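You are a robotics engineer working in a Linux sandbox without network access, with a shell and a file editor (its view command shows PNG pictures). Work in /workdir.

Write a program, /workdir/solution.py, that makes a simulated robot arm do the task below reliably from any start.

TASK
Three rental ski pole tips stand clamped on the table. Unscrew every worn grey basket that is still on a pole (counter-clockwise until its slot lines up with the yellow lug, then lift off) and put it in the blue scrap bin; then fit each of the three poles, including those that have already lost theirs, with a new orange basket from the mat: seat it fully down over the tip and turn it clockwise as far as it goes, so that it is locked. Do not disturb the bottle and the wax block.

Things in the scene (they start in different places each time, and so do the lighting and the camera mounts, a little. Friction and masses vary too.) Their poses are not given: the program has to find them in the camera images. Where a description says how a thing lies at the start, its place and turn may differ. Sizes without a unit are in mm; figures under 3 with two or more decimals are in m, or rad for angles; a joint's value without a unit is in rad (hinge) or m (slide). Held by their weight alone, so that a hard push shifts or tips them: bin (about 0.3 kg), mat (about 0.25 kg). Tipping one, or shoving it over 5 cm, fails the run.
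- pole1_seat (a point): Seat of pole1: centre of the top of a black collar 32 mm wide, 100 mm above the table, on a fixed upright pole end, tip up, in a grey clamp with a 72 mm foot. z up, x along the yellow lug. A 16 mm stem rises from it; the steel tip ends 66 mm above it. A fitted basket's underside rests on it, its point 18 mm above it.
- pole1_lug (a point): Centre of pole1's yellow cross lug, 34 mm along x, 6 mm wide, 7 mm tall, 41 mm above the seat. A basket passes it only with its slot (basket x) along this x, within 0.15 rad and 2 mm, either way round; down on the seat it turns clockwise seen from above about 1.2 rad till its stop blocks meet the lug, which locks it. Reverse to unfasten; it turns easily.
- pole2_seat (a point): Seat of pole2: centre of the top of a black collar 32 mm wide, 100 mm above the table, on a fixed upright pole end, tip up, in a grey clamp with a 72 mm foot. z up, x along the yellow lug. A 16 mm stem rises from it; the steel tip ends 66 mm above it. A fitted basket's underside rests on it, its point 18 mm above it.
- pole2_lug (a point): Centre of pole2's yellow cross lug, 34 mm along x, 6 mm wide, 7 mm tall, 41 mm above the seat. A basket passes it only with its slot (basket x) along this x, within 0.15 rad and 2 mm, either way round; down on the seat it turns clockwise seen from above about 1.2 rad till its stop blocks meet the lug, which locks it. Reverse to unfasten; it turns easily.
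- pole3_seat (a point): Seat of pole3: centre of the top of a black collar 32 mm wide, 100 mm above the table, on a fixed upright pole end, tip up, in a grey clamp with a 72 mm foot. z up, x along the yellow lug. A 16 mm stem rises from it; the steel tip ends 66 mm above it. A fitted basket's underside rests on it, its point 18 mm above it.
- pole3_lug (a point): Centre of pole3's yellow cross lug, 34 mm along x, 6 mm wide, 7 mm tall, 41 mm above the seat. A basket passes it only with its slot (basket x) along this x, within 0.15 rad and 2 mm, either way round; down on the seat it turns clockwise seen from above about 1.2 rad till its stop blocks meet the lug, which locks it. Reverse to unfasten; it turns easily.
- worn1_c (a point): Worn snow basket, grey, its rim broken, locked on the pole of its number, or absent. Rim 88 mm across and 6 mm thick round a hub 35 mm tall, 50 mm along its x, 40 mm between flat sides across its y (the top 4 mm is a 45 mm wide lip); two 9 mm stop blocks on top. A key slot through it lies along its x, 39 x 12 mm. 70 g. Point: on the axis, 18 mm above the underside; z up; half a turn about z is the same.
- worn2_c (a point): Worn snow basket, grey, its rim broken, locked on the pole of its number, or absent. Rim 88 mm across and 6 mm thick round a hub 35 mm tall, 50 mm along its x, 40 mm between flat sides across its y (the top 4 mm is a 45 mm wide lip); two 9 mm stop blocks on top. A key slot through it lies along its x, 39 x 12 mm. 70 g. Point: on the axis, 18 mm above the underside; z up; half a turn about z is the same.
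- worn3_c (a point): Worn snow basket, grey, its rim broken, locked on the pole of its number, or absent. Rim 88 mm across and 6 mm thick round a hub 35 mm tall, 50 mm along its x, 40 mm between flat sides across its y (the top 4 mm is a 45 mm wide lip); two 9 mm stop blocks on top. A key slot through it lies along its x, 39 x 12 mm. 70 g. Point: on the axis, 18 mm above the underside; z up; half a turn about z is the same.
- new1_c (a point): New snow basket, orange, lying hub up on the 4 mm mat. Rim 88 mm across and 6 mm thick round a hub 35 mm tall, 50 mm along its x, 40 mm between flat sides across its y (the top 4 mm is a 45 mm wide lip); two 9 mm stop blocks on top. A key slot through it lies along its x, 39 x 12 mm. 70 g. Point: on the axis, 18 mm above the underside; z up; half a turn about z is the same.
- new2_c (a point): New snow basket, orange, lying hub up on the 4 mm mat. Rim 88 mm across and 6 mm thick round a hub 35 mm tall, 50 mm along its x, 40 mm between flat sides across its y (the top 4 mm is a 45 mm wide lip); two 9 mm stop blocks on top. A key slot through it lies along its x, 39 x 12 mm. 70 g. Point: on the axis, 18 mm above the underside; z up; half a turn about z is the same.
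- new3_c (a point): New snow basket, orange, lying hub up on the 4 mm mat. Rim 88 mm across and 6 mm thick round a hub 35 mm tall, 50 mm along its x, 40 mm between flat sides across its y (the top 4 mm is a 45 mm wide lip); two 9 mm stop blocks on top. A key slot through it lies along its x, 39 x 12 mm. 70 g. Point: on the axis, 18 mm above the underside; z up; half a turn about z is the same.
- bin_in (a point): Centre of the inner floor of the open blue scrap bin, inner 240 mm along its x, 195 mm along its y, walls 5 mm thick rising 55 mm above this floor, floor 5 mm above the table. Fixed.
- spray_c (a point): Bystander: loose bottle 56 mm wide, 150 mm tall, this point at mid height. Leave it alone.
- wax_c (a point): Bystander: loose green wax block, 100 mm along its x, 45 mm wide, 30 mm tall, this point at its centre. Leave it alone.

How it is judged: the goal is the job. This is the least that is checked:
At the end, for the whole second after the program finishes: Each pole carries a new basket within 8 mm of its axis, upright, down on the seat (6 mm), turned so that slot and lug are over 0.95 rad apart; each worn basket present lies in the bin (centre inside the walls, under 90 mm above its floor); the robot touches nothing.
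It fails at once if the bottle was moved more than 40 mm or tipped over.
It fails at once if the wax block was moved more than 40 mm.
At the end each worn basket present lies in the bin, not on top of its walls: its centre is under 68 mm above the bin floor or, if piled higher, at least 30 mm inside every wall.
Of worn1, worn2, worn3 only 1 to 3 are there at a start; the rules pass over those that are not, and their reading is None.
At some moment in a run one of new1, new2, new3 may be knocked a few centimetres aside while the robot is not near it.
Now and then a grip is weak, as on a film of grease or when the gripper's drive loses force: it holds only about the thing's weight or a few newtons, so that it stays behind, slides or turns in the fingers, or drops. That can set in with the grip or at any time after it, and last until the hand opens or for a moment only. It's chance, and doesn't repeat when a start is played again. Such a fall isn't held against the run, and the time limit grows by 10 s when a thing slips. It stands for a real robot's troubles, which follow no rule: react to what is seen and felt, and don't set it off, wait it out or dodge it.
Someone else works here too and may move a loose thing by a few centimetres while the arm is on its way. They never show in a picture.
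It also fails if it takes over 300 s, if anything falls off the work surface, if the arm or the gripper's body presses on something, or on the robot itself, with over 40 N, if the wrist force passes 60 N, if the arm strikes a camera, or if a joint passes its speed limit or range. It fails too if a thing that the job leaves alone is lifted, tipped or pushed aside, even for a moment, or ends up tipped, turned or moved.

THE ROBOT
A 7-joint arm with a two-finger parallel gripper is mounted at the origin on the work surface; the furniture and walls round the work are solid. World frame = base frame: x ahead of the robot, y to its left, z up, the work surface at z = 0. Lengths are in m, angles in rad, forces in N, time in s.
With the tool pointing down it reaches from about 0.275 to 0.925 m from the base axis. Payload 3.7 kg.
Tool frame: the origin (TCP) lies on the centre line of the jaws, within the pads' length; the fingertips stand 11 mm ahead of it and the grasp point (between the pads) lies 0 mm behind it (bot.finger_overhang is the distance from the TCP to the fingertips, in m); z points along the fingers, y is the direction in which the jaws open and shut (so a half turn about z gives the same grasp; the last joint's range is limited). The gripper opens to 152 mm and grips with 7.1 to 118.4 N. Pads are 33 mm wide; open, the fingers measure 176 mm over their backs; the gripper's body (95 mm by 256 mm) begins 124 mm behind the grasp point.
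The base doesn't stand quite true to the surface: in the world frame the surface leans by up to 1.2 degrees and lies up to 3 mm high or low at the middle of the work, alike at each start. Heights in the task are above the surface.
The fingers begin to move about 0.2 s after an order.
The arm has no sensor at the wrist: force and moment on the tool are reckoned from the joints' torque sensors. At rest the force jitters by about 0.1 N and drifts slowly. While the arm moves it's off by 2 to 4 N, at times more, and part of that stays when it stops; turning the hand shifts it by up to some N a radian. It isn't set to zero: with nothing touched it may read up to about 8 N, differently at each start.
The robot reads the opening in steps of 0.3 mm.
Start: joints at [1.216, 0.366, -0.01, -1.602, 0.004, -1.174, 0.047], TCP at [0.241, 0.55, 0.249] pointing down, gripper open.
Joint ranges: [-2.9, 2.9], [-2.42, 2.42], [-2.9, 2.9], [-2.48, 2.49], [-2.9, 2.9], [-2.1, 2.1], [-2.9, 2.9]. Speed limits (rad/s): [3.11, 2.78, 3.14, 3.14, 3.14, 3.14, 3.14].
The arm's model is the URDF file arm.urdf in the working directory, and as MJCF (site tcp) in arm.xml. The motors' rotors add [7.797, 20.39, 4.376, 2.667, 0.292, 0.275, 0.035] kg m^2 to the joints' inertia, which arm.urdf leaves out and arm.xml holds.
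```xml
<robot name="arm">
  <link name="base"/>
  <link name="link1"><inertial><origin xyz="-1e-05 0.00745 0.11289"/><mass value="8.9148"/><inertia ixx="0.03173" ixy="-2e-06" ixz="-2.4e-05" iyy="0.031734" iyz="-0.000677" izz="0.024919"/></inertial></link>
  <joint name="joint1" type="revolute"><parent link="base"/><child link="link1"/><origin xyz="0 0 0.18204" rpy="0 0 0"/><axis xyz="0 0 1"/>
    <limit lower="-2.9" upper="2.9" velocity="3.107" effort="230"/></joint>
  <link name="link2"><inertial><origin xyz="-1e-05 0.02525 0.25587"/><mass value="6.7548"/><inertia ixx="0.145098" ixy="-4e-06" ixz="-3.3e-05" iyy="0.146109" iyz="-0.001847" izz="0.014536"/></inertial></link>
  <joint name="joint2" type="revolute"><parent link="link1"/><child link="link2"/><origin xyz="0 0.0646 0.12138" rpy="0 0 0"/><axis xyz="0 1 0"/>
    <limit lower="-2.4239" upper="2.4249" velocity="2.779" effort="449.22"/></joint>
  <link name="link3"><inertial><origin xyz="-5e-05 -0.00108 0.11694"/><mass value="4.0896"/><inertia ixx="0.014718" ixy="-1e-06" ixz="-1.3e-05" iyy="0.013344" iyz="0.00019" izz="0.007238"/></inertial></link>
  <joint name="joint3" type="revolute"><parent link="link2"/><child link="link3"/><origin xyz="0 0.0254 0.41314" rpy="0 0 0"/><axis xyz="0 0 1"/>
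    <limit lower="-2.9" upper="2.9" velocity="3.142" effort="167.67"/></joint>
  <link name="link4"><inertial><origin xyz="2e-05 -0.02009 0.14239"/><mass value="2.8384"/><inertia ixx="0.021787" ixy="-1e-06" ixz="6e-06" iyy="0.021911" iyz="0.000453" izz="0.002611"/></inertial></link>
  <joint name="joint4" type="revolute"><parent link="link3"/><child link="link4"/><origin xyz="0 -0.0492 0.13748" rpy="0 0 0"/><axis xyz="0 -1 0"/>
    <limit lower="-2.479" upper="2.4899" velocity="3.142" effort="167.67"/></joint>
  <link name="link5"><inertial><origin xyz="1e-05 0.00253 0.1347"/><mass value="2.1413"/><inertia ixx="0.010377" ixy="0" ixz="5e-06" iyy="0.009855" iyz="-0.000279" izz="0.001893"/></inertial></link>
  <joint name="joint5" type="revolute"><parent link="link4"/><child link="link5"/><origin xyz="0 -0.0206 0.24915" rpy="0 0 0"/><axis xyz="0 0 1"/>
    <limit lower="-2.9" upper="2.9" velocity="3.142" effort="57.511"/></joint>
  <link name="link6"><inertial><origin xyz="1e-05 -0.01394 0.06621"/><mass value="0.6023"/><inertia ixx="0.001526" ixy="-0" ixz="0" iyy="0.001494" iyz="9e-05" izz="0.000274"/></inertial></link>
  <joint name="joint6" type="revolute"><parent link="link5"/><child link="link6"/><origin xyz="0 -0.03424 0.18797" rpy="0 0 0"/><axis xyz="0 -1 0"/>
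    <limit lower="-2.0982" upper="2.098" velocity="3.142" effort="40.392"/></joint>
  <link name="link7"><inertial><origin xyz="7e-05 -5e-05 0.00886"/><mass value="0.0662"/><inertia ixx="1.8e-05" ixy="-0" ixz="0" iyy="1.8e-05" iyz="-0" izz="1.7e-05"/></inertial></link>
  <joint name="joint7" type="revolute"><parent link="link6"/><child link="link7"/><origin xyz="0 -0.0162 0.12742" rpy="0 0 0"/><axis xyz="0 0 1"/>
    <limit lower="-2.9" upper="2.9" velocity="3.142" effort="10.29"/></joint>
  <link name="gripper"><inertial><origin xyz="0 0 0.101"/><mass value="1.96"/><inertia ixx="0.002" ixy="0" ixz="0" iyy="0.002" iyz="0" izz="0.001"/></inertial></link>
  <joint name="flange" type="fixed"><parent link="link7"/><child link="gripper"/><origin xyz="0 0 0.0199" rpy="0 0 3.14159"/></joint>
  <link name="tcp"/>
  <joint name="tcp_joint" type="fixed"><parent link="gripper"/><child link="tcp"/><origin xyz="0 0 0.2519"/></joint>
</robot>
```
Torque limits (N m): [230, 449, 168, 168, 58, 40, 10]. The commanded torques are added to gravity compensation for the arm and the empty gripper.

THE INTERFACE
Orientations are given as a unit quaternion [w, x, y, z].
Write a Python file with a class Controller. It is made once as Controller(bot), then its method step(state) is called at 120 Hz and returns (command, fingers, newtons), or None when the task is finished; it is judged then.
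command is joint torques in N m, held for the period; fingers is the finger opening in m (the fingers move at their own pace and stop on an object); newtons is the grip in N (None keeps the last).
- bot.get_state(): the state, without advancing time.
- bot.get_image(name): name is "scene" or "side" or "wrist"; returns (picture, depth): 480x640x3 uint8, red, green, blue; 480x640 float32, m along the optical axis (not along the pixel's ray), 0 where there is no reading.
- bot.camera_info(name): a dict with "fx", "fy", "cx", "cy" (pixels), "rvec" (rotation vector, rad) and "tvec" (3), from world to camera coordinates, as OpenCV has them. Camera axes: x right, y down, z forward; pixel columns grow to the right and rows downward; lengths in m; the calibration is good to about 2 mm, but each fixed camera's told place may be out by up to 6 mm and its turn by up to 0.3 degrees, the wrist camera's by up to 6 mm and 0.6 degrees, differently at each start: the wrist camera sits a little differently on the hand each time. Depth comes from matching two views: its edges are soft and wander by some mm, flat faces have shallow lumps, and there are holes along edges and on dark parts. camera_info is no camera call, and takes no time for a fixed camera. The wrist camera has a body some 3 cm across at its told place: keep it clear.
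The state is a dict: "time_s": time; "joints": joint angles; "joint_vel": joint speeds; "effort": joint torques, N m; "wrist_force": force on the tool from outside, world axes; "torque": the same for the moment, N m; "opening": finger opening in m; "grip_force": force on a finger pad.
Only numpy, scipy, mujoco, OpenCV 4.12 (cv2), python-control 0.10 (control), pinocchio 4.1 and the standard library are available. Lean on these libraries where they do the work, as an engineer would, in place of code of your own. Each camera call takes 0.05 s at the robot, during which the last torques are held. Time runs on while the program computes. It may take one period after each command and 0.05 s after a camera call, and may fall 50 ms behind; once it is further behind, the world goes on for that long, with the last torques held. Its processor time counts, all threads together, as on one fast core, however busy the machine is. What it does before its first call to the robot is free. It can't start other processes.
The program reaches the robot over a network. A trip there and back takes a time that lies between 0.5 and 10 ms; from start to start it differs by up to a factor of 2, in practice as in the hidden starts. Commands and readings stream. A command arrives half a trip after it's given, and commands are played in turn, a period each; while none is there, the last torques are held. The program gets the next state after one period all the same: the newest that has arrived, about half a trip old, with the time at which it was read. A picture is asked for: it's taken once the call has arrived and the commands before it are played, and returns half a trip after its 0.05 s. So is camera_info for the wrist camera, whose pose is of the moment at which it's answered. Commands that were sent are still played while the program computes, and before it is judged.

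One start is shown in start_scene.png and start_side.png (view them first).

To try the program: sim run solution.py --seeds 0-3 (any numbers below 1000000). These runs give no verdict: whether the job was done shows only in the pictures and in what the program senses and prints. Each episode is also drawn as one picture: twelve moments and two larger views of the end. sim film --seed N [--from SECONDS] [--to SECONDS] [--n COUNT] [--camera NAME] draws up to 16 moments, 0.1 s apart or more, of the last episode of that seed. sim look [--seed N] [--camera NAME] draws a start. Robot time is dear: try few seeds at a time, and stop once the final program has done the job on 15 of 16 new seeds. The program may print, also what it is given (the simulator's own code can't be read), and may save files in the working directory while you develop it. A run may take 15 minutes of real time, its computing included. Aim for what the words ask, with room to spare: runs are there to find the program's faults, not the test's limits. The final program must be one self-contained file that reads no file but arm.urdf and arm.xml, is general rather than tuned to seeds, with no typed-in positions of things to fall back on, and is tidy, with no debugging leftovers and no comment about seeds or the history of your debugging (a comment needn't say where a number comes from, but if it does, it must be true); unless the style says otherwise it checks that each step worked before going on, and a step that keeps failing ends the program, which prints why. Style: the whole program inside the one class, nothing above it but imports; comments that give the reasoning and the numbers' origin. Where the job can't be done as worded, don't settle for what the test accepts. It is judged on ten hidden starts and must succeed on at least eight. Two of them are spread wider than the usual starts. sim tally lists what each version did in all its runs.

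View /workdir/start_scene.png

View /workdir/start_side.png

```bash
cd /workdir; ls -la; cat arm.xml; sim --help; nproc; python -V
```

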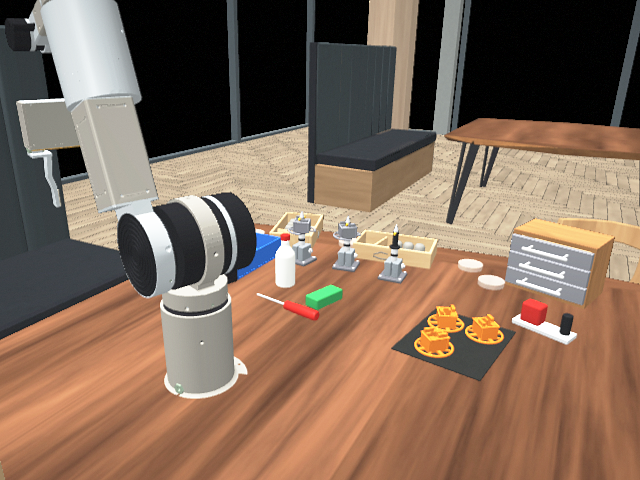

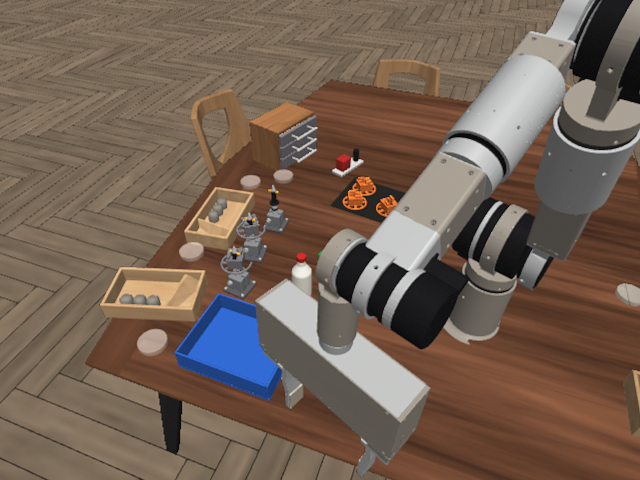

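```text
total 900
drwxr-xr-x  3 agent agent   4096 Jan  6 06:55 .
drwxr-xr-x 23 root  root    4096 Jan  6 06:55 ..
-rw-r--r--  1 agent agent   3485 Jan  1  1970 arm.urdf
-rw-r--r--  1 agent agent   2421 Jan  1  1970 arm.xml
drwxr-xr-x  2 agent agent   4096 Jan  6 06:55 pics
-rw-r--r--  1 agent agent 459387 Jan  1  1970 start_scene.png
-rw-r--r--  1 agent agent 435307 Jan  1  1970 start_side.png
<mujoco model="arm">
  <compiler angle="radian" eulerseq="XYZ"/>
  <worldbody>
    <body name="link1" pos="0 0 0.18204" euler="0 0 0">
      <joint name="joint1" axis="0 0 1" range="-2.9 2.9" armature="7.8"/>
      <inertial pos="-1e-05 0.00745 0.11289" mass="8.9148" fullinertia="0.03173 0.031734 0.024919 -2e-06 -2.4e-05 -0.000677"/>
      <body name="link2" pos="0 0.0646 0.12138" euler="0 0 0">
        <joint name="joint2" axis="0 1 0" range="-2.4239 2.4249" armature="20.4"/>
        <inertial pos="-1e-05 0.02525 0.25587" mass="6.7548" fullinertia="0.145098 0.146109 0.014536 -4e-06 -3.3e-05 -0.001847"/>
        <body name="link3" pos="0 0.0254 0.41314" euler="0 0 0">
          <joint name="joint3" axis="0 0 1" range="-2.9 2.9" armature="4.38"/>
          <inertial pos="-5e-05 -0.00108 0.11694" mass="4.0896" fullinertia="0.014718 0.013344 0.007238 -1e-06 -1.3e-05 0.00019"/>
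          <body name="link4" pos="0 -0.0492 0.13748" euler="0 0 0">
            <joint name="joint4" axis="0 -1 0" range="-2.479 2.4899" armature="2.67"/>
            <inertial pos="2e-05 -0.02009 0.14239" mass="2.8384" fullinertia="0.021787 0.021911 0.002611 -1e-06 6e-06 0.000453"/>
            <body name="link5" pos="0 -0.0206 0.24915" euler="0 0 0">
              <joint name="joint5" axis="0 0 1" range="-2.9 2.9" armature="0.292"/>
              <inertial pos="1e-05 0.00253 0.1347" mass="2.1413" fullinertia="0.010377 0.009855 0.001893 0 5e-06 -0.000279"/>
              <body name="link6" pos="0 -0.03424 0.18797" euler="0 0 0">
                <joint name="joint6" axis="0 -1 0" range="-2.0982 2.098" armature="0.275"/>
                <inertial pos="1e-05 -0.01394 0.06621" mass="0.6023" fullinertia="0.001526 0.001494 0.000274 -0 0 9e-05"/>
                <body name="link7" pos="0 -0.0162 0.12742" euler="0 0 0">
                  <joint name="joint7" axis="0 0 1" range="-2.9 2.9" armature="0.0347"/>
                  <inertial pos="7e-05 -5e-05 0.00886" mass="0.0662" fullinertia="1.8e-05 1.8e-05 1.7e-05 -0 0 -0"/>
                  <body name="gripper" pos="0 0 0.0199" euler="0 0 3.14159">
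                    <inertial pos="0 0 0.101" mass="1.96" diaginertia="0.002 0.002 0.001"/>
                    <site name="tcp" pos="0 0 0.2519"/>
                  </body>
                </body>
              </body>
            </body>
          </body>
        </body>
      </body>
    </body>
  </worldbody>
</mujoco>usage: sim [-h] {run,look,film,tally} ...

positional arguments:
  {run,look,film,tally}

options:
  -h, --help            show this help message and exit
4
Python 3.13.15
```

```bash
cd /workdir; sim run --help; sim look --help; sim film --help; sim tally; for s in 1 2 3; do sim look --seed $s; done; sim look --seed 1 --camera wrist; ls pics
```

```text
usage: sim run [-h] [--seeds SEEDS] [--film] program

positional arguments:
  program

options:
  -h, --help     show this help message and exit
  --seeds SEEDS
  --film
usage: sim look [-h] [--seed SEED] [--camera CAMERA]

options:
  -h, --help       show this help message and exit
  --seed SEED
  --camera CAMERA
usage: sim film [-h] [--seed SEED] [--from START] [--to STOP] [--n N]
                [--camera CAMERA]

options:
  -h, --help       show this help message and exit
  --seed SEED
  --from START
  --to STOP
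  --n N
  --camera CAMERA
no runs yet
picture: /workdir/pics/look_1.png
picture: /workdir/pics/look_2.png
picture: /workdir/pics/look_3.png
picture: /workdir/pics/look_4.png
look_1.png
look_2.png
look_3.png
look_4.png
```

View /workdir/pics/look_1.png

View /workdir/pics/look_2.png

View /workdir/pics/look_3.png

View /workdir/pics/look_4.png

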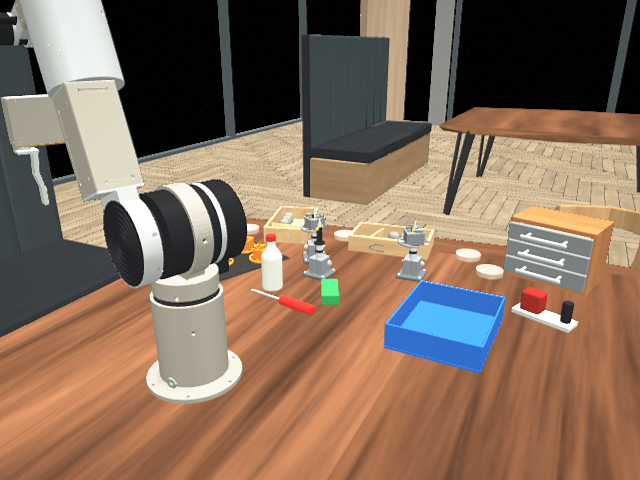

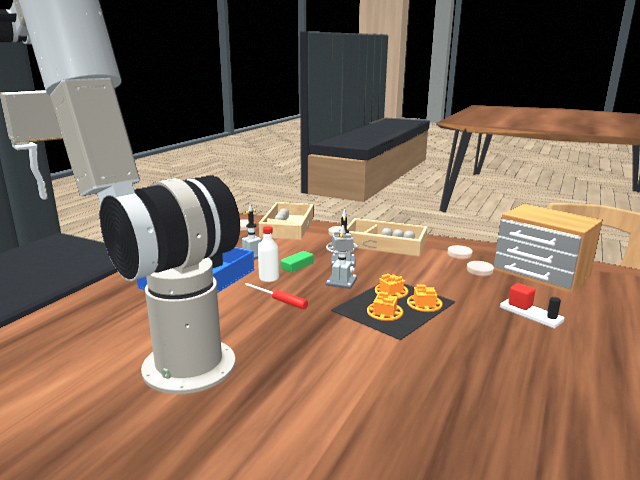

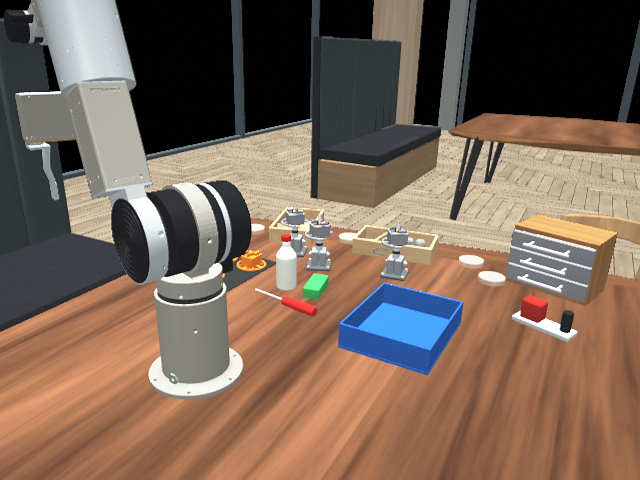

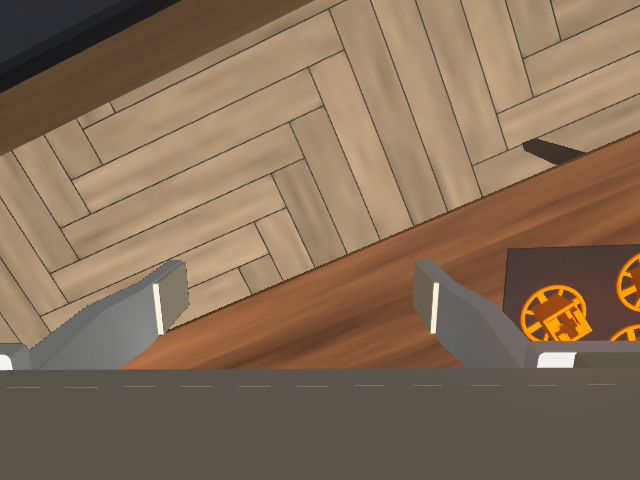

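```bash
cd /workdir; mkdir -p dev; cat > dev/p0.py <<'E'
import numpy as np, mujoco, cv2, pickle
class Controller:
    def __init__(s,bot):
        s.bot=bot
        m=mujoco.MjModel.from_xml_path('arm.xml'); d=mujoco.MjData(m)
        st=bot.get_state(); print(st, [a for a in dir(bot) if a[0]!='_'])
        d.qpos[:]=st['joints']; mujoco.mj_forward(m,d)
        p=d.site_xpos[0]; R=d.site_xmat[0].reshape(3,3); print(p,R)
        for n in ['scene','side','wrist']:
            c=bot.camera_info(n); Rc=cv2.Rodrigues(np.array(c['rvec']))[0].T; pc=-Rc@np.array(c['tvec'])
            print(n,c,pc,Rc)
        print(R.T@(pc-p), R.T@Rc)
    def step(s,st): return None
E
sim run dev/p0.py --seeds 0
```

```text
seed 0: ran (1.31 s)
  peaks (forces smoothed over 0.04 s; joint_speed as a share of its limit): {'wrist_N': 0.05, 'joint_speed': 0.0}
  printed:
    {'time_s': 0.0, 'joints': array([ 1.21579815,  0.36686193, -0.01000135, -1.60257497,  0.00402972,
           -1.1736948 ,  0.04680245]), 'joint_vel': array([-2.28070257e-03, -9.45552999e-04, -1.88011745e-03, -7.41342712e-05,
            1.07194136e-03,  3.49222821e-03,  3.45309946e-04]), 'effort': array([  0.65735983, -51.18863782,  -2.04277459,  21.15640769,
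            -0.85801107,  -0.50158097,  -0.07301127]), 'wrist_force': array([ 1.48129735,  1.05416019, -1.6513482 ]), 'torque': array([ 0.12760929, -0.31550324, -0.08728634]), 'grip_force': 0.0, 'opening': 0.152592} ['PlanningError', 'camera_info', 'finger_overhang', 'get_image', 'get_state']
    [0.24042999 0.549191   0.24875764] [[ 4.01081655e-01  9.16042067e-01 -6.61779634e-04]
     [ 9.16041038e-01 -4.01082197e-01 -1.37374845e-03]
     [-1.52383940e-03 -5.52320017e-05 -9.99998837e-01]]
    scene {'fx': 525.7157129992546, 'fy': 525.7157129992546, 'cx': 316.6325278873102, 'cy': 247.84336342809996, 'rvec': array([ 1.68124324, -1.0855591 ,  0.70409874]), 'tvec': array([-0.24626591,  0.24574393,  1.06138633])} [-0.69902883 -0.63338328  0.5981323 ] [[ 0.43336821 -0.33488328  0.83668703]
     [-0.90052152 -0.12444583  0.41662241]
     [-0.03539767 -0.93400558 -0.35550046]]
    side {'fx': 453.2733709362099, 'fy': 453.2733709362099, 'cx': 320.81977599056273, 'cy': 237.907266901073, 'rvec': array([ 0.43743684, -2.70801548,  1.20590539]), 'tvec': array([0.42398515, 0.20796781, 1.24906298])} [0.13481487 0.88123966 0.9941901 ] [[-0.94709161 -0.2042796   0.24756277]
     [-0.32066659  0.63538738 -0.7024641 ]
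     [-0.01379917 -0.74468297 -0.6672757 ]]
    wrist {'fx': 377.37640370302245, 'fy': 377.37640370302245, 'cx': 321.41968686223163, 'cy': 240.39989258468574, 'rvec': array([-2.84735357,  0.59681476,  0.07033046]), 'tvec': array([-0.00785363,  0.55144597,  0.62695243])} [0.28125238 0.62243363 0.48030944] [[ 9.15849480e-01 -3.90430851e-01 -9.37202213e-02]
     [-4.01521573e-01 -8.90322147e-01 -2.14725176e-01]
     [ 3.94144698e-04  2.34286632e-01 -9.72167485e-01]]
    [ 0.08311352  0.00800592 -0.23167917] [[-4.80414366e-04 -9.72523291e-01 -2.32805108e-01]
     [ 9.99999784e-01 -5.71661070e-04  3.24475024e-04]
     [-4.48645135e-04 -2.32804902e-01  9.72523355e-01]]
1 run
```

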